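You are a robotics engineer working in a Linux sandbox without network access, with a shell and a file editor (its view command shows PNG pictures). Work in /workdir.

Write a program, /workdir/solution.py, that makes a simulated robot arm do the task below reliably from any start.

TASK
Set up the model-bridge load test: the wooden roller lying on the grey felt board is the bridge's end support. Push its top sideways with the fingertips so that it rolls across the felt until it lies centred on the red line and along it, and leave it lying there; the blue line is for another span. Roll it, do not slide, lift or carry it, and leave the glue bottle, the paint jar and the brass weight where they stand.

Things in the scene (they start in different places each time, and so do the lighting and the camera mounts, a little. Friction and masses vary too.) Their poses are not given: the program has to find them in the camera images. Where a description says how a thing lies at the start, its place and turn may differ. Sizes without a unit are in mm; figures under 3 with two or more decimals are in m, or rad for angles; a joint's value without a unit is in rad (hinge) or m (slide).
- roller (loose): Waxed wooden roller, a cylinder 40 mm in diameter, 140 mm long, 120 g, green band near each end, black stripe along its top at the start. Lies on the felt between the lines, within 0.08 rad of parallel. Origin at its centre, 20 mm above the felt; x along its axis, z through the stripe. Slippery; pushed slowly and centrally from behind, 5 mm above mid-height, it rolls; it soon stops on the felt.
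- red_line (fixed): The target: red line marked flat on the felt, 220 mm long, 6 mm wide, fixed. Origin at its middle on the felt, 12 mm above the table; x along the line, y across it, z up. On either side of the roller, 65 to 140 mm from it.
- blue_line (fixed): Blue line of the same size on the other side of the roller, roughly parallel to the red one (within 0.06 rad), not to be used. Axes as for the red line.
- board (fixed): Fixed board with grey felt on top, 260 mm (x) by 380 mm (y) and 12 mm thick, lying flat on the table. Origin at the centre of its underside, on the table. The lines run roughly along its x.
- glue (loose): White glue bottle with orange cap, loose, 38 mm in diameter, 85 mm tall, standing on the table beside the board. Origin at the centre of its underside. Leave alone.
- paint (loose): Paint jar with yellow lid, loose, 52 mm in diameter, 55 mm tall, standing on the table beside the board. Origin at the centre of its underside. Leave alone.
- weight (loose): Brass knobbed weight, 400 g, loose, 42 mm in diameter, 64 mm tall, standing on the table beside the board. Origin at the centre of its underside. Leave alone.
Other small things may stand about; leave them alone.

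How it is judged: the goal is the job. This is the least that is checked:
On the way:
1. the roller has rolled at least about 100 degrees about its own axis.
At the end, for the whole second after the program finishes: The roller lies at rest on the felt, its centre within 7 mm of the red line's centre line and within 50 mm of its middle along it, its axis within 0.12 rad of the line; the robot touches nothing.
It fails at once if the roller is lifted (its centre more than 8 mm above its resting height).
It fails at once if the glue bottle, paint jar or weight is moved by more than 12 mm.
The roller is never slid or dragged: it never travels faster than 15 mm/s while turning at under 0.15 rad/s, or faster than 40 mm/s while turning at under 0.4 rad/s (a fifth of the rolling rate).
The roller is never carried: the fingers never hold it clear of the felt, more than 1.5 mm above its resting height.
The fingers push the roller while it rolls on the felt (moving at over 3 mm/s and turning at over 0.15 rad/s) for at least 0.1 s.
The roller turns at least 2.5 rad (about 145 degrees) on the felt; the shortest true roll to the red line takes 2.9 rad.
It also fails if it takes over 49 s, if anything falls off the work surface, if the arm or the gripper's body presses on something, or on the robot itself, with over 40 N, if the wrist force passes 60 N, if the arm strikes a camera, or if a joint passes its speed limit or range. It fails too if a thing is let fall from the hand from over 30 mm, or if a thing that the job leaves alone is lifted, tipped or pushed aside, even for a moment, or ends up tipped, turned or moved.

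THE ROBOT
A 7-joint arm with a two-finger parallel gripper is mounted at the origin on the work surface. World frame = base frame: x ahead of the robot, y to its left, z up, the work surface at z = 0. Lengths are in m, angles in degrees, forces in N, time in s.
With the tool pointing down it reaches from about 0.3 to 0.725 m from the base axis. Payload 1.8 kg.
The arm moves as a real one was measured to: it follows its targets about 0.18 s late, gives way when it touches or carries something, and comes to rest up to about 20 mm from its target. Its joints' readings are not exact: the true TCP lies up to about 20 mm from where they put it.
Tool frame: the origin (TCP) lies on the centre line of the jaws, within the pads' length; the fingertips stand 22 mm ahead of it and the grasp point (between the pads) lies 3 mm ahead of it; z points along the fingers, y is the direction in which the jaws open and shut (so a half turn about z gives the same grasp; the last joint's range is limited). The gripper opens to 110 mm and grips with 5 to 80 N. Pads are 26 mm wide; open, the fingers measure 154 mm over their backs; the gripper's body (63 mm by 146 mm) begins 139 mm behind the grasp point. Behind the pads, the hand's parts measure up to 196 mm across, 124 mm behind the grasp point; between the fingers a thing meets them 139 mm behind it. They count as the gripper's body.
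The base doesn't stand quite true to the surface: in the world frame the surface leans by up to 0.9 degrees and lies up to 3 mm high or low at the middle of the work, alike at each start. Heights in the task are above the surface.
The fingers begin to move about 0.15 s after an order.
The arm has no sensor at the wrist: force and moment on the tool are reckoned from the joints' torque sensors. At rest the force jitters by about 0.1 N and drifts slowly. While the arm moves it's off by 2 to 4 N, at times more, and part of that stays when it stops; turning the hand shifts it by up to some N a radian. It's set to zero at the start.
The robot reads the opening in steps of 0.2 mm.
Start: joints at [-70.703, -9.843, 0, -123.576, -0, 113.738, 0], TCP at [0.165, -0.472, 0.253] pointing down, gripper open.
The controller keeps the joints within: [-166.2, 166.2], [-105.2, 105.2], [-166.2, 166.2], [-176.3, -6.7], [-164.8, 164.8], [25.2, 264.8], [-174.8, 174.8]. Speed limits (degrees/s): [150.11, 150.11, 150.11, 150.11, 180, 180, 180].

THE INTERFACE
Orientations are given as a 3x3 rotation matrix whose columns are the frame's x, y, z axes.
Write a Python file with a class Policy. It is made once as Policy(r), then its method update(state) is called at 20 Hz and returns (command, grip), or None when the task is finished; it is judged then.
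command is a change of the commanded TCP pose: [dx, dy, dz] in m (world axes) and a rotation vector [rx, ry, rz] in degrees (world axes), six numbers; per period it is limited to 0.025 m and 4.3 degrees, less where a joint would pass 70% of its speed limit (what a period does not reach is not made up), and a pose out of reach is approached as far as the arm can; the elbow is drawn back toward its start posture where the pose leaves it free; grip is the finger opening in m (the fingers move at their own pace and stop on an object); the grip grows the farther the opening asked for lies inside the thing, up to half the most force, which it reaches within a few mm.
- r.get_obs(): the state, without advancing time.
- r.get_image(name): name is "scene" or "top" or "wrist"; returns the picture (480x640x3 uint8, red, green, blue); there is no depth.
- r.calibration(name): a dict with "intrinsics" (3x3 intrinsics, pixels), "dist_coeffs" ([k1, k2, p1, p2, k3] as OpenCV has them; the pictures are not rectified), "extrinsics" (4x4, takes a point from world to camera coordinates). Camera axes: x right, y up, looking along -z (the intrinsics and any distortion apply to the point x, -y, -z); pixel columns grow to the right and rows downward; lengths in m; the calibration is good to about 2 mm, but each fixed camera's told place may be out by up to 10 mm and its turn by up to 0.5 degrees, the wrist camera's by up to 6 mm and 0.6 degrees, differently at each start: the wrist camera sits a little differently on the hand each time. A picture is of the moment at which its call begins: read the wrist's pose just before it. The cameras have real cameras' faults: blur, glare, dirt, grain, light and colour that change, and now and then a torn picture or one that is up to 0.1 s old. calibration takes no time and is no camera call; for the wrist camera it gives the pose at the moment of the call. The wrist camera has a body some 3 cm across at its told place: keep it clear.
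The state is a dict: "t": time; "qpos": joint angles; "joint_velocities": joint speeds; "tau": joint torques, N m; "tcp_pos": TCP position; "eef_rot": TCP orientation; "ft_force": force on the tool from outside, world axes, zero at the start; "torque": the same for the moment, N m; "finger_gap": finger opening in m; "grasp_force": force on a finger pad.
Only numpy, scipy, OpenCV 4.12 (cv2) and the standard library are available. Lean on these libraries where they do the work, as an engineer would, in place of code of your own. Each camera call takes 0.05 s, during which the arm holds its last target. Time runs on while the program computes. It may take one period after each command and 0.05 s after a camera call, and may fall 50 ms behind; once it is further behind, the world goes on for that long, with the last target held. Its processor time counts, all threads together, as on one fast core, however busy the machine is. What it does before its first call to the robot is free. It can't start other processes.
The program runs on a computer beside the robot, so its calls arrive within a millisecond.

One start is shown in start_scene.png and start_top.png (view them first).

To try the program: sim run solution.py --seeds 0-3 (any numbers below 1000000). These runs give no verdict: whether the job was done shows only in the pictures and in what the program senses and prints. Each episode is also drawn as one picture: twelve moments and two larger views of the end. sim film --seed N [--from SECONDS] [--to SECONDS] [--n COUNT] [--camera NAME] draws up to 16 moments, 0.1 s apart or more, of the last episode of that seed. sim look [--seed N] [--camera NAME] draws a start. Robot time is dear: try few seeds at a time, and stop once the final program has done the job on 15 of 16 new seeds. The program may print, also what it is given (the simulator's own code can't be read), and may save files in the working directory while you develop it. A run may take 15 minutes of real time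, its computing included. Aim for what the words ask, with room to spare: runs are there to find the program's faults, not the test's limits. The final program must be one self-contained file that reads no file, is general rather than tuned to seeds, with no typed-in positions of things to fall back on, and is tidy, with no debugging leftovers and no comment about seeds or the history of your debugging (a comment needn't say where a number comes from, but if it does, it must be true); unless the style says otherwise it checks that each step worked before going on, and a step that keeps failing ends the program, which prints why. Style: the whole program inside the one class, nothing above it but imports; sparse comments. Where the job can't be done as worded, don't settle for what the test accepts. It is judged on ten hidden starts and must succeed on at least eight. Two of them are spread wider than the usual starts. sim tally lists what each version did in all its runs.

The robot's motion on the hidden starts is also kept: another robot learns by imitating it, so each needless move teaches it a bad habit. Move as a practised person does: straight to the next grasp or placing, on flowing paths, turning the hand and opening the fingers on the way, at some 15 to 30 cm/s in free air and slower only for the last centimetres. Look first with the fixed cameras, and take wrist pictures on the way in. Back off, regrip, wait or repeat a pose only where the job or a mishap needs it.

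View /workdir/start_scene.png

View /workdir/start_top.png

```bash
cd /workdir; ls -la; sim --help; sim run --help; sim look --help; sim film --help; python3 -V; nproc
```

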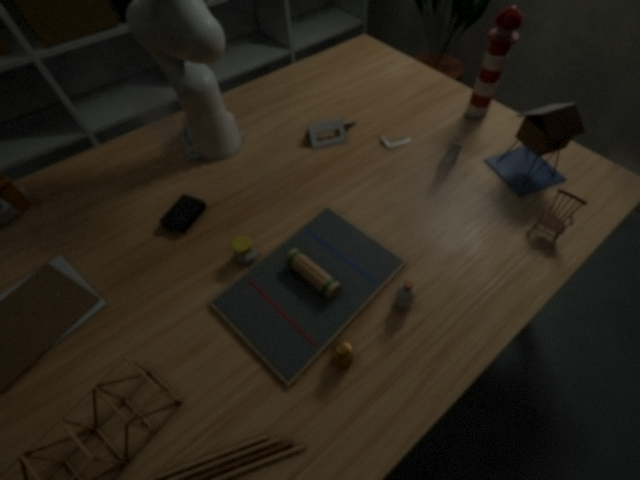

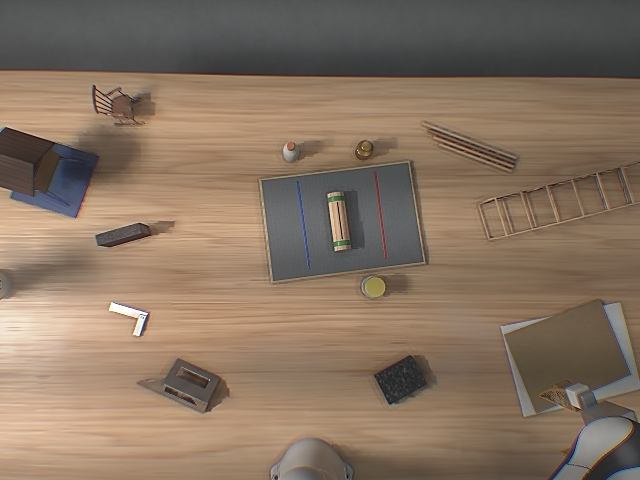

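```text
total 672
drwxr-xr-x  3 agent agent   4096 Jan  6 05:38 .
drwxr-xr-x 23 root  root    4096 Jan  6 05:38 ..
drwxr-xr-x  2 agent agent   4096 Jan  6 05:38 pics
-rw-r--r--  1 agent agent 369544 Jan  1  1970 start_scene.png
-rw-r--r--  1 agent agent 302657 Jan  1  1970 start_top.png
usage: sim [-h] {run,look,film,tally} ...

positional arguments:
  {run,look,film,tally}

options:
  -h, --help            show this help message and exit
usage: sim run [-h] [--seeds SEEDS] [--film] program

positional arguments:
  program

options:
  -h, --help     show this help message and exit
  --seeds SEEDS
  --film
usage: sim look [-h] [--seed SEED] [--camera CAMERA]

options:
  -h, --help       show this help message and exit
  --seed SEED
  --camera CAMERA
usage: sim film [-h] [--seed SEED] [--from START] [--to STOP] [--n N]
                [--camera CAMERA]

options:
  -h, --help       show this help message and exit
  --seed SEED
  --from START
  --to STOP
  --n N
  --camera CAMERA
Python 3.13.15
4
```

```bash
cd /workdir; for s in 1 2 3; do sim look --seed $s --camera top; done; sim look --seed 1 --camera wrist; sim look --seed 1;  ls pics; sim tally; python3 -c "import cv2,scipy,numpy;print(cv2.__version__)"; pip list 2>/dev/null
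```

```text
picture: /workdir/pics/look_1.png
picture: /workdir/pics/look_2.png
picture: /workdir/pics/look_3.png
picture: /workdir/pics/look_4.png
picture: /workdir/pics/look_5.png
look_1.png
look_2.png
look_3.png
look_4.png
look_5.png
no runs yet
4.12.0
```

```bash
cd /workdir; python3 -c "
import cv2,numpy as np
im=[cv2.imread(f'pics/look_{i}.png') for i in range(1,6)]
print([i.shape for i in im])
im=[cv2.resize(i,(640,480)) for i in im]
cv2.imwrite('m.png',np.vstack([np.hstack(im[:3]),np.hstack(im[3:]+[im[0]*0])]))"
```

View /workdir/m.png

```text
[(480, 640, 3), (480, 640, 3), (480, 640, 3), (480, 640, 3), (480, 640, 3)]
```

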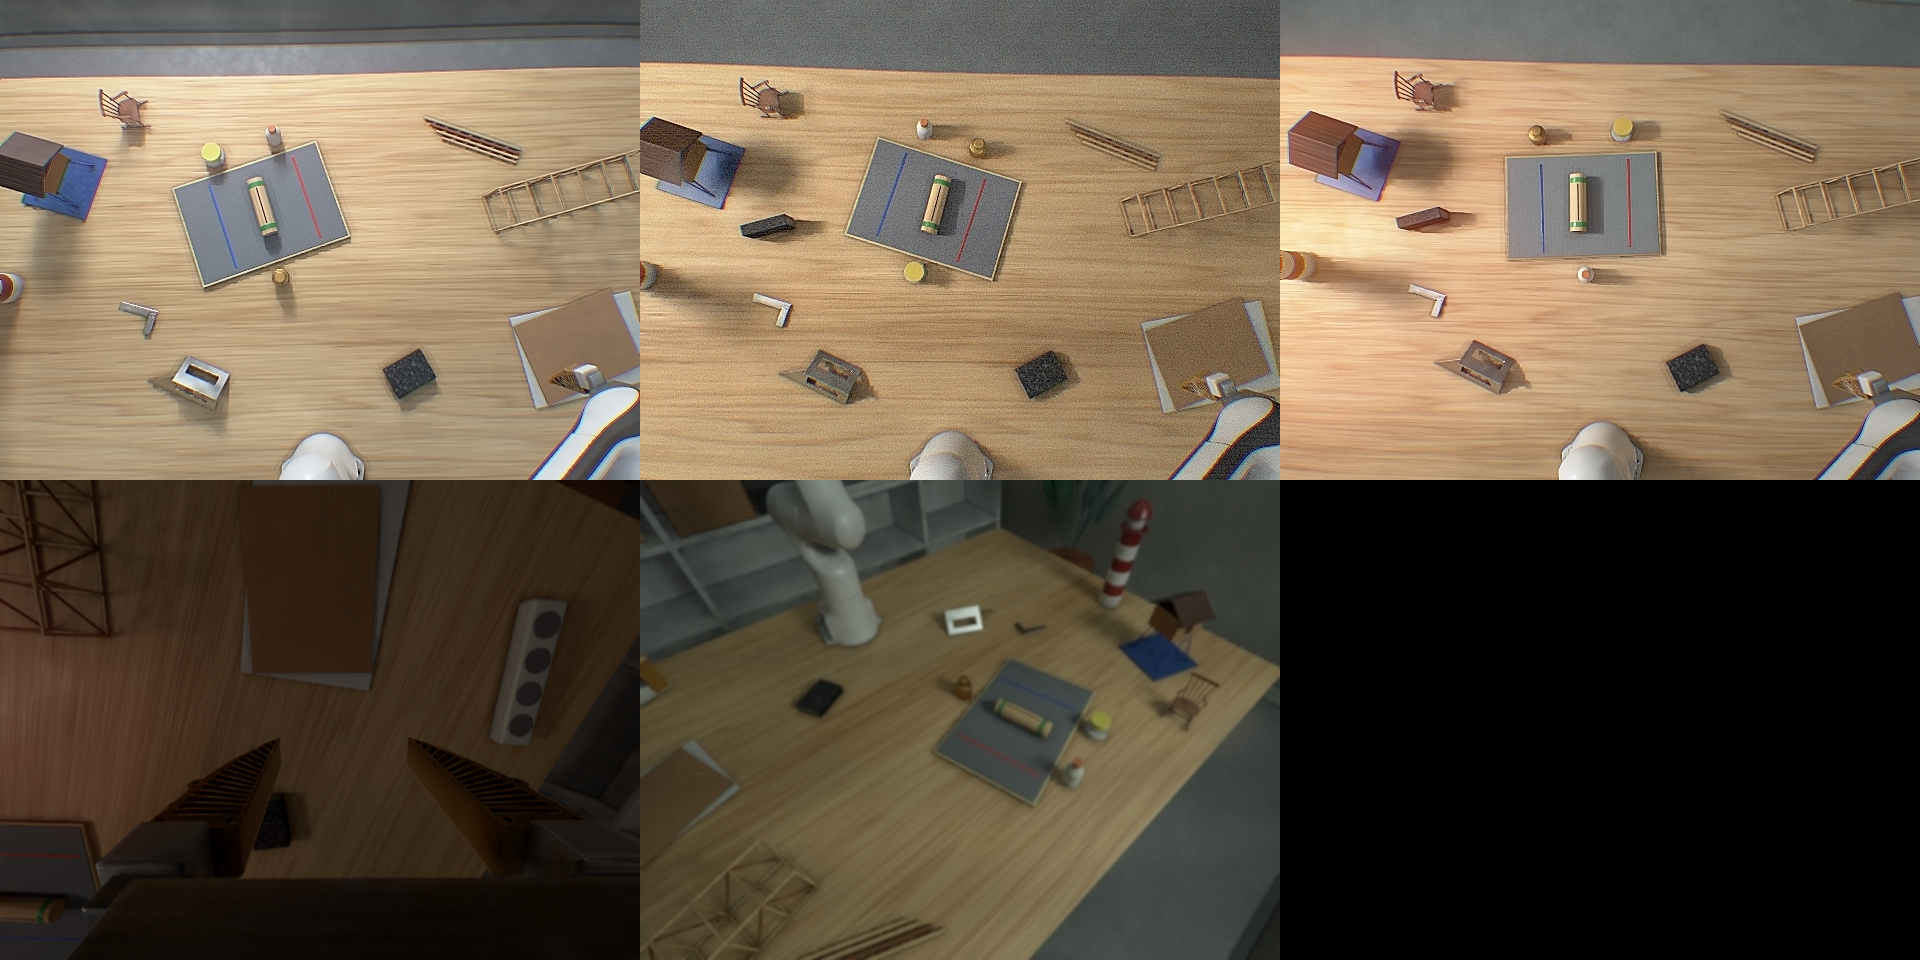

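```bash
cd /workdir; mkdir -p d; cat > probe0.py <<'E'
import numpy as np, pickle, time, os
class Policy:
    def __init__(s,r):
        s.r=r
        o=r.get_obs()
        D={'obs':o}
        for n in ('top','scene','wrist'):
            D[n]=(r.get_image(n),r.calibration(n))
        k=len(os.listdir('/workdir/d'))
        pickle.dump(D,open(f'/workdir/d/start{k}.pkl','wb'))
        np.set_printoptions(precision=4,suppress=True)
        print(o)
        for n in ('top','scene','wrist'): print(n,D[n][1])
    def update(s,st): return None
E
sim run probe0.py --seeds 4-5; ls d; for s in 6 7 8 9 10 11 12 13 14; do sim look --seed $s --camera top; done
```

```text
seed 4: ran (1.45 s)
  peaks (forces smoothed over 0.04 s; joint_speed as a share of its limit): {'wrist_N': 0.04, 'joint_speed': 0.0}
  printed:
    {'t': 0.0, 'qpos': array([ -70.7029,   -9.4394,    0.0001, -123.5251,    0.    ,  113.7557,
             -0.0002]), 'joint_velocities': array([-0.0158, -0.014 , -0.0152,  0.017 ,  0.0163, -0.004 , -0.0092]), 'tau': array([ -0.1618, -28.066 ,  -0.374 ,  25.522 ,   0.7213,   2.709 ,
            -0.0241]), 'tcp_pos': array([ 0.1652, -0.4718,  0.2501]), 'eef_rot': array([[ 0.3305, -0.9438, -0.0019],
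           [-0.9438, -0.3305,  0.0054],
           [-0.0058, -0.    , -1.    ]]), 'ft_force': array([0., 0., 0.]), 'torque': array([ 0.0145, -0.0104,  0.0156]), 'grasp_force': 0.0, 'finger_gap': 0.110532}
    top {'intrinsics': array([[485. ,   0. , 310.5],
           [  0. , 485. , 219. ],
           [  0. ,   0. ,   1. ]]), 'dist_coeffs': array([ 0.16, -0.22,  0.  ,  0.  ,  0.  ]), 'extrinsics': array([[ 0.0107, -0.9998, -0.0174,  0.0279],
           [ 0.9884,  0.0079,  0.1517, -0.5641],
           [-0.1515, -0.0188,  0.9883, -1.1287],
           [ 0.    ,  0.    ,  0.    ,  1.    ]])}
    scene {'intrinsics': array([[347.2267,   0.    , 337.18  ],
           [  0.    , 347.2267, 243.2067],
           [  0.    ,   0.    ,   1.    ]]), 'dist_coeffs': array([0., 0., 0., 0., 0.]), 'extrinsics': array([[ 0.6062,  0.7953, -0.0069, -0.3553],
           [-0.6331,  0.4879,  0.6009,  0.2851],
           [ 0.4813, -0.3599,  0.7993, -1.1133],
           [ 0.    ,  0.    ,  0.    ,  1.    ]])}
    wrist {'intrinsics': array([[268.5133,   0.    , 319.5   ],
           [  0.    , 268.5133, 239.5   ],
           [  0.    ,   0.    ,   1.    ]]), 'dist_coeffs': array([0., 0., 0., 0., 0.]), 'extrinsics': array([[-0.9441, -0.3296, -0.0013,  0.0253],
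           [ 0.3197, -0.9147, -0.2472, -0.453 ],
           [ 0.0803, -0.2338,  0.969 , -0.5789],
           [ 0.    ,  0.    ,  0.    ,  1.    ]])}
seed 5: ran (1.45 s)
  peaks (forces smoothed over 0.04 s; joint_speed as a share of its limit): {'wrist_N': 0.04, 'joint_speed': 0.0}
  printed:
    {'t': 0.0, 'qpos': array([ -70.7029,   -9.4395,    0.    , -123.5253,    0.0001,  113.7556,
             -0.0002]), 'joint_velocities': array([-0.0247, -0.0335,  0.0185,  0.0059,  0.0188, -0.0509, -0.0348]), 'tau': array([ -0.1597, -28.0672,  -0.3695,  25.5143,   0.7204,   2.7013,
            -0.0156]), 'tcp_pos': array([ 0.1652, -0.4718,  0.2501]), 'eef_rot': array([[ 0.3305, -0.9438, -0.0019],
           [-0.9438, -0.3305,  0.0054],
           [-0.0058, -0.    , -1.    ]]), 'ft_force': array([0., 0., 0.]), 'torque': array([-0.0012,  0.0033,  0.0053]), 'grasp_force': 0.0, 'finger_gap': 0.110532}
    top {'intrinsics': array([[485. ,   0. , 310.5],
           [  0. , 485. , 219. ],
           [  0. ,   0. ,   1. ]]), 'dist_coeffs': array([ 0.16, -0.22,  0.  ,  0.  ,  0.  ]), 'extrinsics': array([[-0.0189, -0.9997,  0.016 ,  0.0224],
           [ 0.9907, -0.0165,  0.1349, -0.5533],
           [-0.1346,  0.0184,  0.9907, -1.1276],
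           [ 0.    ,  0.    ,  0.    ,  1.    ]])}
    scene {'intrinsics': array([[347.2267,   0.    , 337.18  ],
           [  0.    , 347.2267, 243.2067],
           [  0.    ,   0.    ,   1.    ]]), 'dist_coeffs': array([0., 0., 0., 0., 0.]), 'extrinsics': array([[ 0.6334,  0.7737,  0.0122, -0.3733],
           [-0.6359,  0.5114,  0.578 ,  0.3215],
           [ 0.441 , -0.3739,  0.8159, -1.0983],
           [ 0.    ,  0.    ,  0.    ,  1.    ]])}
    wrist {'intrinsics': array([[268.5133,   0.    , 319.5   ],
           [  0.    , 268.5133, 239.5   ],
           [  0.    ,   0.    ,   1.    ]]), 'dist_coeffs': array([0., 0., 0., 0., 0.]), 'extrinsics': array([[-0.9441, -0.3296, -0.0013,  0.0253],
           [ 0.3197, -0.9147, -0.2472, -0.453 ],
           [ 0.0803, -0.2338,  0.969 , -0.5789],
           [ 0.    ,  0.    ,  0.    ,  1.    ]])}
2 run
start0.pkl
start1.pkl
picture: /workdir/pics/look_6.png
picture: /workdir/pics/look_7.png
picture: /workdir/pics/look_8.png
picture: /workdir/pics/look_9.png
picture: /workdir/pics/look_10.png
picture: /workdir/pics/look_11.png
picture: /workdir/pics/look_12.png
picture: /workdir/pics/look_13.png
picture: /workdir/pics/look_14.png
```

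```bash
cd /workdir; python3 -c "
import cv2,numpy as np,pickle
im=[cv2.imread(f'pics/look_{i}.png') for i in range(6,15)]
cv2.imwrite('m.png',np.vstack([np.hstack(im[i:i+3]) for i in (0,3,6)]))
np.set_printoptions(precision=4,suppress=True)
ims=[]
for k in (0,1):
  D=pickle.load(open(f'd/start{k}.pkl','rb'));o=D['obs']
  T=np.eye(4);T[:3,:3]=o['eef_rot'];T[:3,3]=o['tcp_pos']
  print(np.linalg.inv(T)@np.linalg.inv(D['wrist'][1]['extrinsics']))
  for n in ('top','scene'):print(np.linalg.inv(D[n][1]['extrinsics'])[:3,3])
  ims.append(cv2.resize((255*(D['wrist'][0][...,::-1]/255)**.55).astype('u1'),None,fx=1.5,fy=1.5))
cv2.imwrite('m2.png',np.hstack(ims))
"
```

View /workdir/m.png

View /workdir/m2.png

```text
[[-0.0009  0.9704  0.2416  0.081 ]
 [ 1.      0.0006  0.0015 -0.0242]
 [ 0.0013  0.2416 -0.9704 -0.1994]
 [ 0.      0.      0.      1.    ]]
[0.3862 0.0111 1.2015]
[ 0.9317 -0.2572  0.7161]
[[-0.0009  0.9704  0.2416  0.081 ]
 [ 1.      0.0006  0.0015 -0.0242]
 [ 0.0013  0.2416 -0.9704 -0.1994]
 [ 0.      0.      0.      1.    ]]
[0.3968 0.034  1.1915]
[ 0.9253 -0.2863  0.7149]
```

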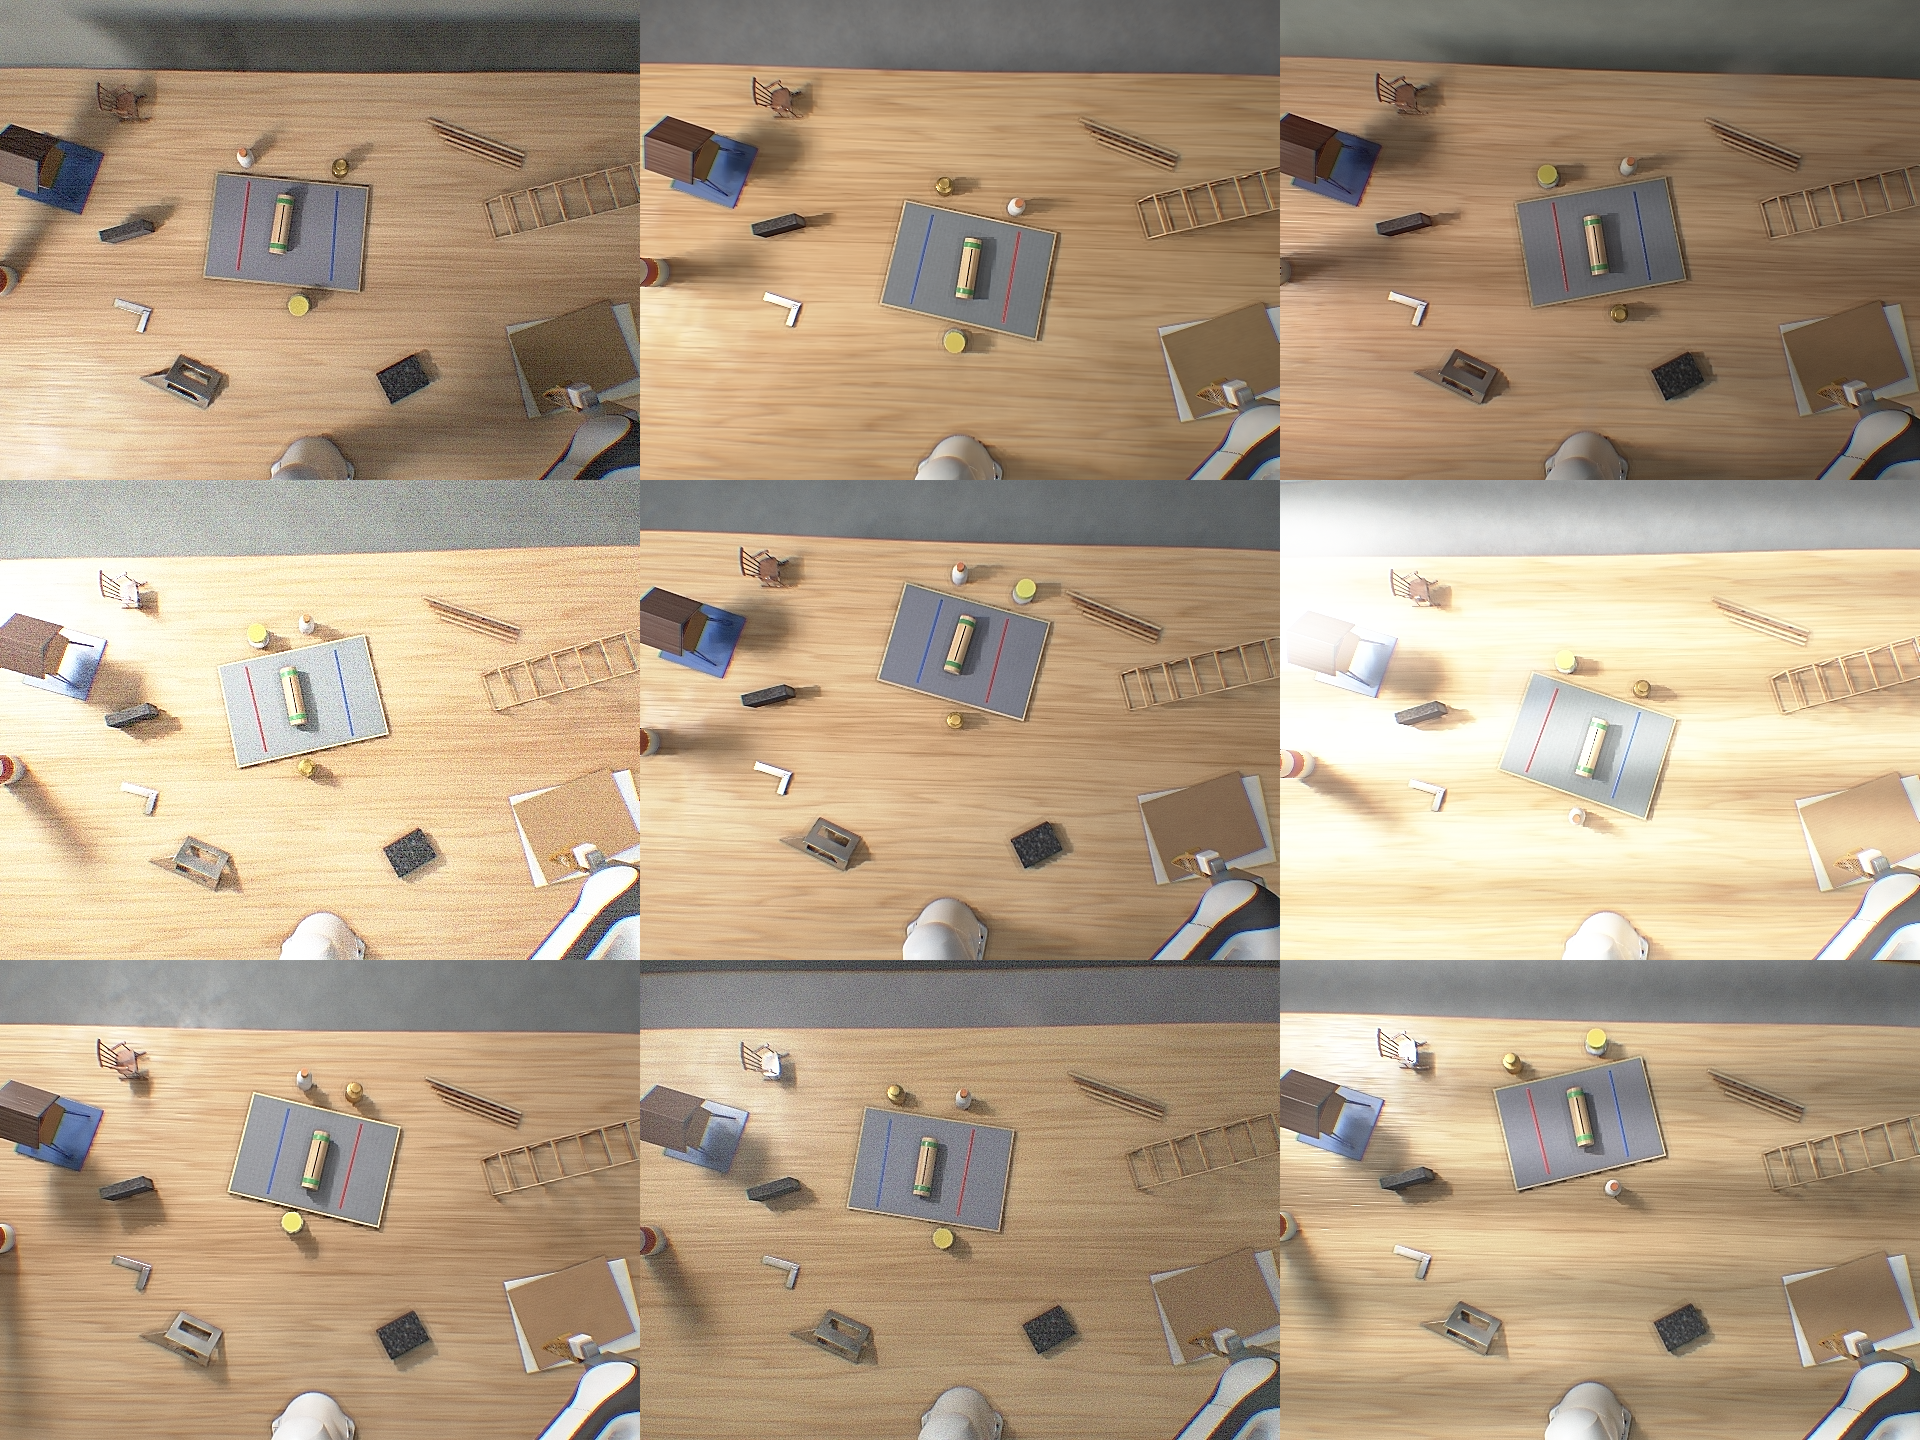

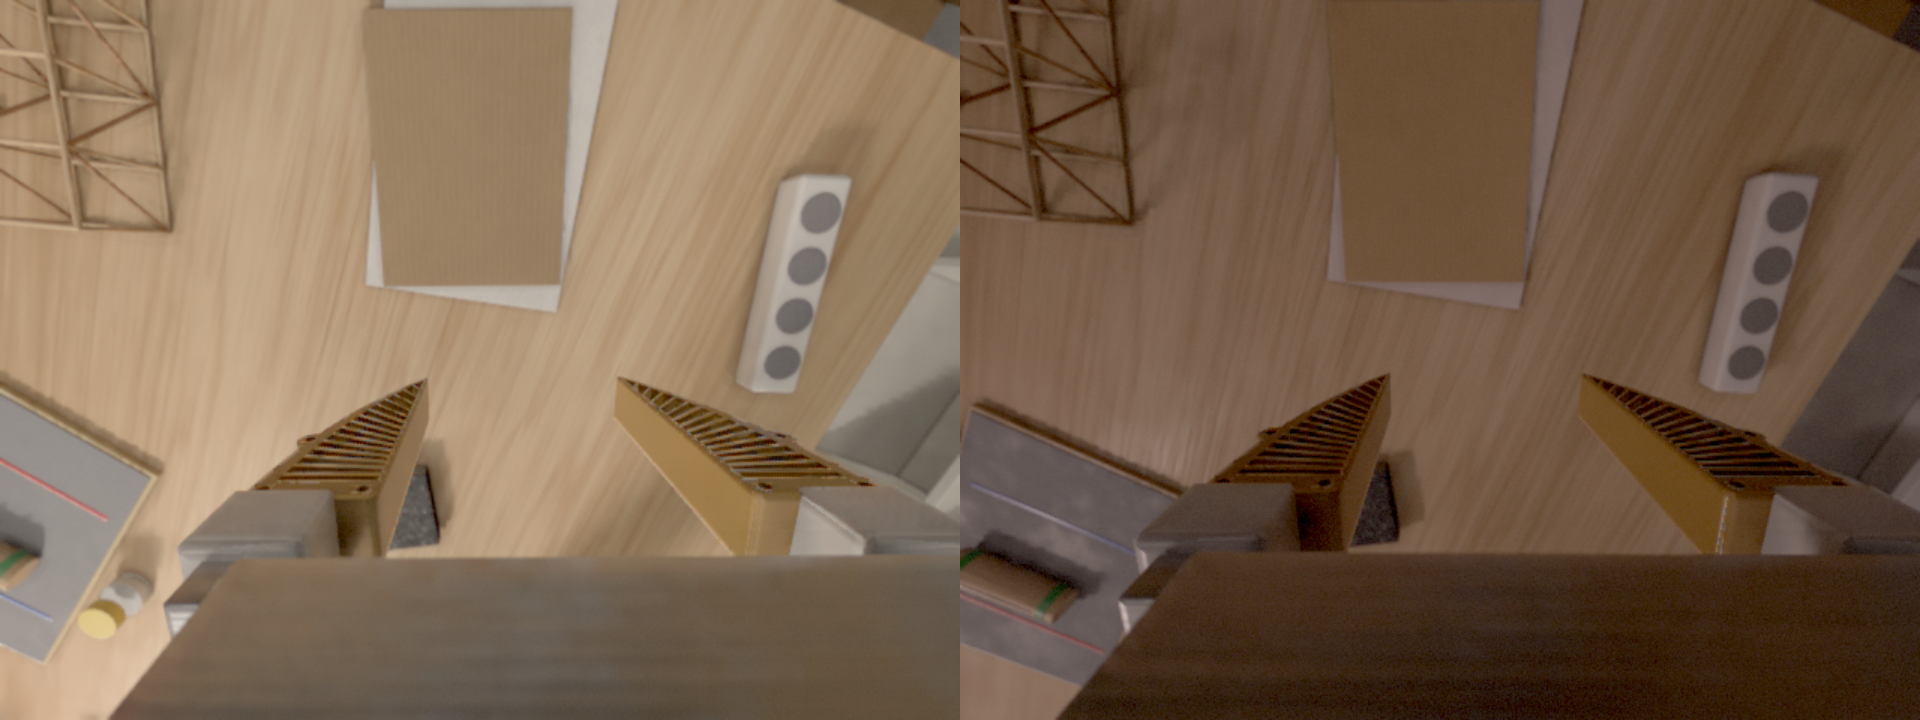

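```bash
cd /workdir; cat > top.py <<'E'
import numpy as np, cv2, itertools
from scipy import ndimage
FELT=.012;RAD=.02
def project(cal,P):
    E=cal['extrinsics'];K=cal['intrinsics'];k=cal['dist_coeffs']
    c=P@E[:3,:3].T+E[:3,3]
    x,y=c[...,0]/-c[...,2],c[...,1]/c[...,2]
    r=x*x+y*y;f=1+r*(k[0]+r*(k[1]+r*k[4]))
    return np.stack([K[0,0]*x*f+K[0,2],K[1,1]*y*f+K[1,2]],-1).astype('f4')
def samp(im,cal,P):
    return cv2.remap(im,project(cal,P),None,cv2.INTER_LINEAR,borderMode=cv2.BORDER_REPLICATE)
def find(img,cal):
    lab=cv2.cvtColor(img.astype('f4')/255,cv2.COLOR_RGB2Lab)
    X,Y=np.meshgrid(np.arange(.2,.9,.002),np.arange(-.4,.4,.002),indexing='ij')
    P=np.stack([X,Y,X*0+FELT+.036],-1)
    g=cv2.GaussianBlur(-samp(lab[...,1],cal,P),(0,0),1.5)
    b=cv2.GaussianBlur(samp(lab[...,2],cal,P),(0,0),1.5)
    g=g-0.3*np.abs(b-g*.7)
    lb,n=ndimage.label(g>max(8,.5*g.max()))
    return [(P[lb==i+1].mean(0)[:2].round(4),(lb==i+1).sum(),g[lb==i+1].max()) for i in range(n)],g
if __name__=='__main__':
    import pickle
    D=pickle.load(open('d/start0.pkl','rb'))
    for i in [1,2,3]+list(range(6,15)):
        r,g=find(cv2.imread(f'pics/look_{i}.png')[...,::-1],D['top'][1])
        print(i,[(list(a),int(b),round(float(c))) for a,b,c in r],np.linalg.norm(r[0][0]-r[-1][0]))
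    for k in (0,1):
        D=pickle.load(open(f'd/start{k}.pkl','rb'));r,g=find(*D['top']);print(r,np.linalg.norm(r[0][0]-r[-1][0]))
E
python3 top.py | sed 's/np.float64//g'
```

```text
1 [([(0.5459), (0.135)], 97, 25), ([(0.6497), (0.1689)], 87, 24)] 0.10919546693887984
2 [([(0.5497), (0.0837)], 77, 20), ([(0.6556), (0.0586)], 76, 21)] 0.1088339101567154
3 [([(0.5514), (0.066)], 71, 21), ([(0.6609), (0.0695)], 85, 22)] 0.10955592179339285
6 [([(0.4979), (0.1115)], 87, 27), ([(0.6073), (0.0983)], 75, 24)] 0.11019346623098843
7 [([(0.3931), (0.0011)], 74, 22), ([(0.5019), (-0.0156)], 94, 26)] 0.11007420224557615
8 [([(0.4485), (0.013)], 78, 18), ([(0.5566), (0.0308)], 86, 19)] 0.1095556935991918
9 [([(0.5207), (0.0652)], 96, 32), ([(0.6273), (0.0858)], 75, 30)] 0.10857218796726896
10 [([(0.6504), (0.0291)], 80, 24), ([(0.7557), (-0.0024)], 78, 22)] 0.10991060003475557
11 [([(0.3958), (0.0411)], 46, 23), ([(0.4017), (0.0603)], 6, 14), ([(0.4982), (0.0081)], 55, 24)] 0.10758605857637875
12 [([(0.5596), (0.0352)], 96, 30), ([(0.6665), (0.0105)], 85, 28)] 0.10971645273157532
13 [([(0.5411), (0.1027)], 90, 20), ([(0.6496), (0.0866)], 81, 20)] 0.10968801210706658
14 [([(0.6661), (0.0516)], 103, 30), ([(0.7757), (0.0759)], 83, 25)] 0.11226152502081904
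[(array([0.6383, 0.035 ]), np.int64(74), np.float32(21.108019)), (array([0.7429, 0.0078]), np.int64(75), np.float32(21.31303))] 0.10807867504739316
[(array([0.5355, 0.0574]), np.int64(106), np.float32(28.75622)), (array([0.6421, 0.0384]), np.int64(91), np.float32(26.644205))] 0.10828000738825246
```

```bash
cd /workdir; cat > probe1.py <<'E'
import numpy as np, pickle, time, os, cv2
from scipy import ndimage
from scipy.spatial.transform import Rotation as Rot
def project(cal,P):
    E=cal['extrinsics'];K=cal['intrinsics'];k=cal['dist_coeffs']
    c=P@E[:3,:3].T+E[:3,3]
    x,y=c[...,0]/-c[...,2],c[...,1]/c[...,2]
    r=x*x+y*y;f=1+r*(k[0]+r*(k[1]+r*k[4]))
    return np.stack([K[0,0]*x*f+K[0,2],K[1,1]*y*f+K[1,2]],-1).astype('f4')
def samp(im,cal,P):
    return cv2.remap(im,project(cal,P),None,cv2.INTER_LINEAR,borderMode=cv2.BORDER_REPLICATE)
class Policy:
    def __init__(s,r):
        s.r=r; s.log=[]; s.im=[]
        img=r.get_image('top');cal=r.calibration('top'); s.top=(img,cal)
        lab=cv2.cvtColor(img.astype('f4')/255,cv2.COLOR_RGB2Lab)
        X,Y=np.meshgrid(np.arange(.2,.9,.002),np.arange(-.4,.4,.002),indexing='ij')
        P=np.stack([X,Y,X*0+.048],-1)
        g=cv2.GaussianBlur(-samp(lab[...,1],cal,P),(0,0),1.5)
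        lb,n=ndimage.label(g>.5*g.max())
        B=sorted([P[lb==i+1] for i in range(n)],key=len)[-2:]
        a,b=[x.mean(0) for x in B];c=(a+b)/2;u=(b-a)/np.linalg.norm(b-a);n=np.cross([0,0,1],u)
        c[2]=.012
        d=np.arange(.05,.15,.002)
        sc=[samp(lab[...,1],cal,c+sg*d[:,None,None]*n+np.linspace(-.05,.05,20)[None,:,None]*u).mean(1) for sg in (1,-1)]
        sb=[samp(lab[...,2],cal,c+sg*d[:,None,None]*n+np.linspace(-.05,.05,20)[None,:,None]*u).mean(1) for sg in (1,-1)]
        if sb[0].min()<sb[1].min(): n=-n
        print(c,n)
        s.yaw=np.arctan2(n[1],n[0]); s.n=n
        s.goal=c-n*.06+[0,0,.065]
        o=r.get_obs(); s.p0=o['tcp_pos'].copy(); s.c=s.p0.copy(); s.R=Rot.from_matrix(o['eef_rot'])
        s.y0=np.arctan2(o['eef_rot'][1,0],o['eef_rot'][0,0]); s.t0=None; s.k=0
    def update(s,st):
        if s.t0 is None: s.t0=st['t']
        t=st['t']-s.t0; s.k+=1
        if t>7.5:
            pickle.dump((s.top,s.log,s.im,s.r.get_image('scene'),s.r.get_image('top')),open(f'/workdir/d/h{len(os.listdir("/workdir/d"))}.pkl','wb')); return None
        if t>1.5 and s.k%4==0:
            o=s.r.get_obs();cal=s.r.calibration('wrist');s.im.append((o,cal,s.r.get_image('wrist')))
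        sm=lambda x:(lambda x:x*x*(3-2*x))(np.clip(x,0,1))
        u=sm(t/3.8)
        p1=s.goal+[0,0,.2]
        p=(1-u)**2*s.p0+2*u*(1-u)*p1+u*u*s.goal
        p=p+np.clip(t-5,0,2)*.015*s.n*np.array([1,1,0])+np.clip(t-5,0,2)*np.array([0,0,.004])
        w=sm(t/3.0)
        R=Rot.from_euler('ZYX',[s.y0+(s.yaw-s.y0)*w,np.radians(14)*w,np.pi])
        dp=p-s.c; dp*=min(1,.024/(np.linalg.norm(dp)+1e-9)); s.c+=dp
        dr=(R*s.R.inv()).as_rotvec(); dr*=min(1,np.radians(4.2)/(np.linalg.norm(dr)+1e-9)); s.R=Rot.from_rotvec(dr)*s.R
        s.log.append((st,s.c.copy(),s.R.as_matrix()))
        return np.r_[dp,np.degrees(dr)],.07
E
sim run probe1.py --seeds 4-5; ls d pics
```

```text
seed 4: ran (9.13 s, 0.13 s of it while the program computed)
  peaks (forces smoothed over 0.04 s; joint_speed as a share of its limit): {'wrist_N': 1.79, 'joint_speed': 0.32}
  printed:
    [0.69037449 0.02117399 0.012     ] [-0.2500579  -0.96823088  0.        ]
seed 5: ran (9.12 s, 0.12 s of it while the program computed)
  peaks (forces smoothed over 0.04 s; joint_speed as a share of its limit): {'wrist_N': 1.69, 'joint_speed': 0.21}
  printed:
    [0.58875747 0.04804301 0.012     ] [ 0.17155718  0.98517416 -0.        ]
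seed 4 drawn, picture: /workdir/pics/film_4_4.png
seed 5 drawn, picture: /workdir/pics/film_4_5.png
2 run
d:
h2.pkl
h3.pkl
start0.pkl
start1.pkl

pics:
film_4_4.png
film_4_5.png
look_1.png
look_10.png
look_11.png
look_12.png
look_13.png
look_14.png
look_2.png
look_3.png
look_4.png
look_5.png
look_6.png
look_7.png
look_8.png
look_9.png
```

```bash
cd /workdir; cat > v.py <<'E'
import pickle,numpy as np,cv2
from scipy.spatial.transform import Rotation as Rot
np.set_printoptions(precision=1,suppress=True,linewidth=200)
rows=[]
for k in (2,3):
    top,log,im,sc,tp=pickle.load(open(f'd/h{k}.pkl','rb'))
    for st,c,R in log[::4]:
        print(round(st['t'],2),c*1e3,(st['tcp_pos']-c)*1e3,np.degrees(Rot.from_matrix(st['eef_rot']@R.T).as_rotvec()),st['ft_force'],round(st['finger_gap'],4),st['qpos'][[3,6]])
    print([round(i[0]['t'],2) for i in im])
    rows.append(np.hstack([im[i][2][...,::-1] for i in (3,6,-1)]))
cv2.imwrite('m.png',np.vstack(rows))
E
python3 v.py
```

View /workdir/m.png

View /workdir/pics/film_4_5.png

```text
0.17 [ 165.2 -471.8  250.1] [0. 0. 0.] [0.3 0.1 0. ] [ 0.  -0.1  0. ] 0.1105 [-123.5    0. ]
0.38 [ 171.8 -464.5  250.5] [-6.6 -7.4 -0.4] [ 0.1  0.1 -1.9] [-0.  -0.1  0. ] 0.1014 [-123.5    0. ]
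0.57 [ 190.4 -443.8  251.5] [-22.1 -26.9  -1.5] [-0.3 -0.1 -6.6] [-1.4 -0.6  0.3] 0.0706 [-123.5   -0.4]
0.78 [ 218.7 -412.2  252.6] [-31.9 -47.9  -4.3] [ -0.9  -0.3 -10.4] [-0.9 -2.3 -0. ] 0.0701 [-124.    -2.5]
0.97 [ 254.3 -372.5  253.2] [-36.9 -61.   -5.2] [ -1.3  -0.5 -13.3] [ 0.2 -0.1  0.1] 0.0701 [-125.6   -5.8]
1.18 [ 294.7 -327.5  252.6] [-40.1 -65.8  -2.4] [ -1.4  -0.9 -15.6] [-0.6 -1.9 -0.1] 0.0701 [-127.2  -10.1]
1.38 [ 337.4 -279.9  250.1] [-41.4 -66.4   1. ] [ -1.3  -1.4 -17.3] [-0.5 -2.9  1. ] 0.0701 [-128.4  -15.1]
1.57 [ 380.1 -232.2  245.2] [-41.3 -63.7   4.4] [ -1.1  -2.  -18.4] [-0.5 -3.8  0.5] 0.0701 [-128.6  -20.4]
1.82 [ 426.8 -180.1  236. ] [-39.9 -47.2   8.1] [ -0.3  -2.5 -15.8] [-0.1 -2.6 -0.4] 0.0701 [-128.5  -27.6]
2.08 [ 473.7 -127.8  220.8] [-48.7 -44.5  14.4] [  0.6  -2.3 -16.8] [-0.7 -4.1  0.6] 0.0701 [-126.5  -33.7]
2.33 [511.7 -85.5 201.1] [-47.1 -36.4  20.7] [  1.1  -1.4 -16.9] [ 0.4 -4.6 -0.1] 0.0701 [-122.5  -39.6]
2.58 [539.5 -54.5 178.5] [-38.4 -27.7  23.6] [  1.5  -0.8 -16.9] [ 1.3 -5.5  0.7] 0.0701 [-119.   -46.8]
2.83 [558.6 -33.2 153.8] [-29.  -19.4  24.2] [  1.4  -0.1 -12.5] [ 1.4 -4.8  0.5] 0.0701 [-117.3  -54.8]
3.08 [570.2 -20.3 129.1] [-21.9 -10.2  24. ] [ 1.1  0.3 -7.1] [ 0.4 -4.1 -0.8] 0.0701 [-116.8  -59.6]
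3.33 [576.  -13.9 106.7] [-16.9  -3.1  21.9] [ 0.7  0.6 -2.4] [ 0.8 -5.5  0.7] 0.0701 [-116.6  -61.1]
3.58 [578.1 -11.5  89.1] [-13.4  -0.1  17. ] [ 0.8  1.  -0.8] [ 1.6 -5.7  1.3] 0.0701 [-116.3  -61.1]
3.83 [578.5 -11.1  78.8] [-11.    1.    9.4] [ 1.   1.2 -0.2] [ 1.3 -6.2  0.8] 0.0701 [-116.2  -61.1]
4.08 [578.5 -11.1  77. ] [-10.    1.3   0.6] [ 1.   1.4 -0.1] [ 1.9 -5.5  1. ] 0.0701 [-116.2  -61.1]
4.33 [578.5 -11.1  77. ] [-9.2  0.1 -1.6] [0.7 1.3 0. ] [ 1.5 -5.8  0.8] 0.0701 [-116.1  -61.1]
4.58 [578.5 -11.1  77. ] [-8.1 -1.1 -1.7] [0.3 1.2 0.1] [ 1.8 -5.7  2. ] 0.0701 [-116.1  -61.1]
4.83 [578.5 -11.1  77. ] [-7.4 -2.4 -1.9] [-0.1  1.1  0.1] [ 2.  -5.6  1.1] 0.0701 [-116.1  -61.1]
5.08 [578.5 -11.1  77. ] [-7.  -2.9 -2.2] [-0.2  1.   0. ] [ 1.6 -4.7  1.2] 0.0701 [-116.   -61.1]
5.33 [578.9  -8.9  77.6] [-7.3 -5.  -3.1] [-0.3  1.  -0.2] [ 2.1 -4.9  1.3] 0.0701 [-116.   -61.1]
5.58 [579.5  -5.2  78.6] [-7.3 -6.7 -3.9] [-0.3  0.9 -0.3] [ 2.4 -6.4  0.1] 0.0701 [-115.9  -61.1]
5.83 [580.1  -1.5  79.6] [-6.6 -6.  -3.9] [-0.2  0.8 -0.2] [ 1.4 -6.6  0.9] 0.0701 [-115.7  -61.1]
6.08 [580.8   2.2  80.6] [-6.  -5.8 -4. ] [-0.2  0.6 -0.1] [ 2.5 -5.9  0.6] 0.0701 [-115.5  -61.1]
6.33 [581.4   5.9  81.6] [-5.4 -5.8 -4. ] [-0.1  0.5 -0. ] [ 1.2 -5.8  0.7] 0.0701 [-115.3  -61.1]
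6.58 [582.1   9.6  82.6] [-4.8 -5.6 -4.1] [-0.   0.4  0.1] [ 1.7 -5.6  0.5] 0.0701 [-115.1  -61.1]
6.83 [582.7  13.3  83.6] [-4.2 -5.5 -4.1] [0.  0.2 0.2] [ 1.9 -6.4  0.7] 0.0701 [-115.   -61.1]
7.08 [583.4  17.   84.6] [-3.6 -5.3 -4. ] [0.1 0.1 0.3] [ 0.8 -5.9  0. ] 0.0701 [-114.8  -61.1]
7.33 [583.6  18.5  85. ] [-2.7 -3.  -3.4] [ 0.2 -0.1  0.4] [ 0.4 -6.5  0.1] 0.0701 [-114.6  -61.1]
7.58 [583.6  18.5  85. ] [-2.1 -1.1 -2.8] [ 0.2 -0.2  0.4] [ 1.1 -5.6 -0. ] 0.0701 [-114.5  -61.1]
[1.73, 1.98, 2.23, 2.48, 2.73, 2.98, 3.23, 3.48, 3.73, 3.98, 4.22, 4.47, 4.72, 4.97, 5.22, 5.47, 5.72, 5.97, 6.22, 6.47, 6.72, 6.97, 7.22, 7.47]
0.18 [ 165.2 -471.8  250.1] [0. 0. 0.] [ 0.3  0.1 -0. ] [ 0.2 -0.   0.1] 0.1105 [-123.5   -0. ]
0.38 [ 173.8 -463.   250.5] [-8.6 -8.8 -0.4] [0.1 0.  0.4] [ 0. -0. -0.] 0.1014 [-123.5   -0. ]
0.58 [ 198.1 -438.3  251.5] [-29.6 -32.3  -1.6] [-0.3 -0.1  1.8] [-0.9  0.6 -0.6] 0.0706 [-123.5    0.3]
0.78 [ 235.1 -400.5  252.6] [-43.9 -56.7  -4.6] [-0.9  0.   2.9] [ 1.  -0.8  0.2] 0.0701 [-124.2    4. ]
0.98 [ 281.6 -353.   253.2] [-48.7 -70.3  -5.1] [-1.4 -0.2  3.7] [ 0.8  0.2 -0.2] 0.0701 [-125.9   10.8]
1.18 [ 334.4 -299.2  252.6] [-52.6 -75.1  -2. ] [-1.8 -0.3  4.4] [1.6 0.3 0.9] 0.0701 [-127.4   19.5]
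1.38 [ 390.2 -242.2  250.1] [-55.6 -75.7   1.5] [-2.2 -0.4  4.8] [ 1.5  0.1 -0.2] 0.0701 [-128.    29.7]
1.58 [ 446.1 -185.3  245.2] [-61.4 -70.8   3.7] [-2.8 -0.3  5. ] [0.4 0.4 0.3] 0.0701 [-127.9   40.7]
1.83 [ 503.1 -127.1  236.7] [-61.7 -52.7   8.5] [-3.3  0.3  5.2] [ 1.3  3.5 -0.3] 0.0701 [-125.4   54.8]
2.08 [564.7 -64.3 221.9] [-70.2 -58.5  16.2] [-3.4  0.6  5.1] [1.1 0.9 0.4] 0.0701 [-120.6   67.1]
2.33 [616.4 -11.5 201.9] [-61.8 -47.8  21.9] [-2.5  0.3  4.6] [2.1 2.2 0.3] 0.0701 [-114.3   79.5]
2.58 [654.4  27.3 178.5] [-51.1 -36.3  25. ] [-1.9  0.5  4.1] [0.9 2.8 0.6] 0.0701 [-107.9   89.6]
2.83 [679.4  52.8 153.8] [-38.9 -24.1  26. ] [-1.1  0.7  3.4] [ 1.4  1.4 -0.1] 0.0701 [-102.6   96.5]
3.08 [694.5  68.2 129.1] [-28.4 -14.8  24.8] [-0.5  0.9  2.3] [ 0.4  2.8 -0.1] 0.0701 [-98.8 100.5]
3.33 [702.1  75.9 106.7] [-20.2  -7.2  21.8] [0.1 1.  1.4] [0.9 2.4 0.1] 0.0701 [-96.4 102.4]
3.58 [704.9  78.7  89.1] [-14.6  -2.4  16.6] [0.2 1.1 1.2] [ 0.8  2.2 -0. ] 0.0701 [-95.1 102.7]
3.83 [705.4  79.3  78.8] [-11.4  -1.1   8.8] [-0.   1.1  1. ] [0.5 2.9 0.8] 0.0701 [-94.6 102.7]
4.08 [705.4  79.3  77. ] [-10.5  -2.   -0.3] [-0.4  1.2  0.9] [-0.1  1.8  0.2] 0.0701 [-94.6 102.7]
4.33 [705.4  79.3  77. ] [-9.9 -3.5 -2.8] [-0.8  1.3  0.9] [0.8 1.5 0.5] 0.0701 [-94.4 102.7]
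4.58 [705.4  79.3  77. ] [-8.8 -3.4 -2.8] [-0.9  1.2  0.6] [0.2 2.5 0.3] 0.0701 [-94.2 102.7]
4.83 [705.4  79.3  77. ] [-8.3 -3.2 -3.3] [-0.9  1.3  0.3] [0.5 2.3 0.7] 0.0701 [-94.1 102.7]
5.08 [705.4  79.3  77. ] [-7.9 -3.  -3.8] [-0.9  1.3  0.1] [0.4 3.1 0. ] 0.0701 [-94.  102.7]
5.33 [704.8  77.1  77.6] [-6.9 -0.7 -4.7] [-0.9  1.4 -0.2] [0.5 2.7 0.5] 0.0701 [-94.  102.7]
5.58 [703.9  73.5  78.6] [-5.5  1.5 -6.1] [-0.9  1.4 -0.3] [ 0.6  3.1 -0.2] 0.0701 [-93.9 102.5]
5.83 [702.9  69.8  79.6] [-4.   1.1 -7.6] [-0.8  1.3 -0.4] [ 0.3  2.9 -0.1] 0.0701 [-93.9 101.9]
6.08 [702.   66.2  80.6] [-2.6  1.3 -9. ] [-0.8  1.3 -0.4] [ 0.7  2.9 -0.8] 0.0701 [-93.8 101.3]
6.33 [701.1  62.6  81.6] [-1.2  1.6 -9.9] [-0.7  1.2 -0.4] [0.2 1.4 0.9] 0.0701 [-93.8 100.8]
6.58 [700.1  58.9  82.6] [ 0.7  1.5 -9.6] [-0.7  1.  -0.5] [-0.4  2.8  0.7] 0.0701 [-93.8 100.3]
6.83 [699.2  55.3  83.6] [ 2.4  1.5 -9.4] [-0.7  0.8 -0.5] [1.2 3.  0.6] 0.0701 [-93.8  99.8]
7.08 [698.3  51.7  84.6] [ 4.2  1.5 -9.4] [-0.7  0.6 -0.5] [0.6 2.1 0.3] 0.0701 [-93.8  99.3]
7.33 [697.9  50.2  85. ] [ 5.3 -0.8 -8.7] [-0.7  0.5 -0.6] [ 1.5  3.2 -0. ] 0.0701 [-93.8  98.8]
7.58 [697.9  50.2  85. ] [ 5.7 -2.7 -8.1] [-0.8  0.4 -0.6] [ 0.1  3.1 -1. ] 0.0701 [-93.8  98.6]
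[1.73, 1.98, 2.23, 2.48, 2.73, 2.98, 3.23, 3.48, 3.73, 3.98, 4.23, 4.48, 4.73, 4.98, 5.23, 5.48, 5.73, 5.98, 6.23, 6.48, 6.73, 6.98, 7.23, 7.48]
```

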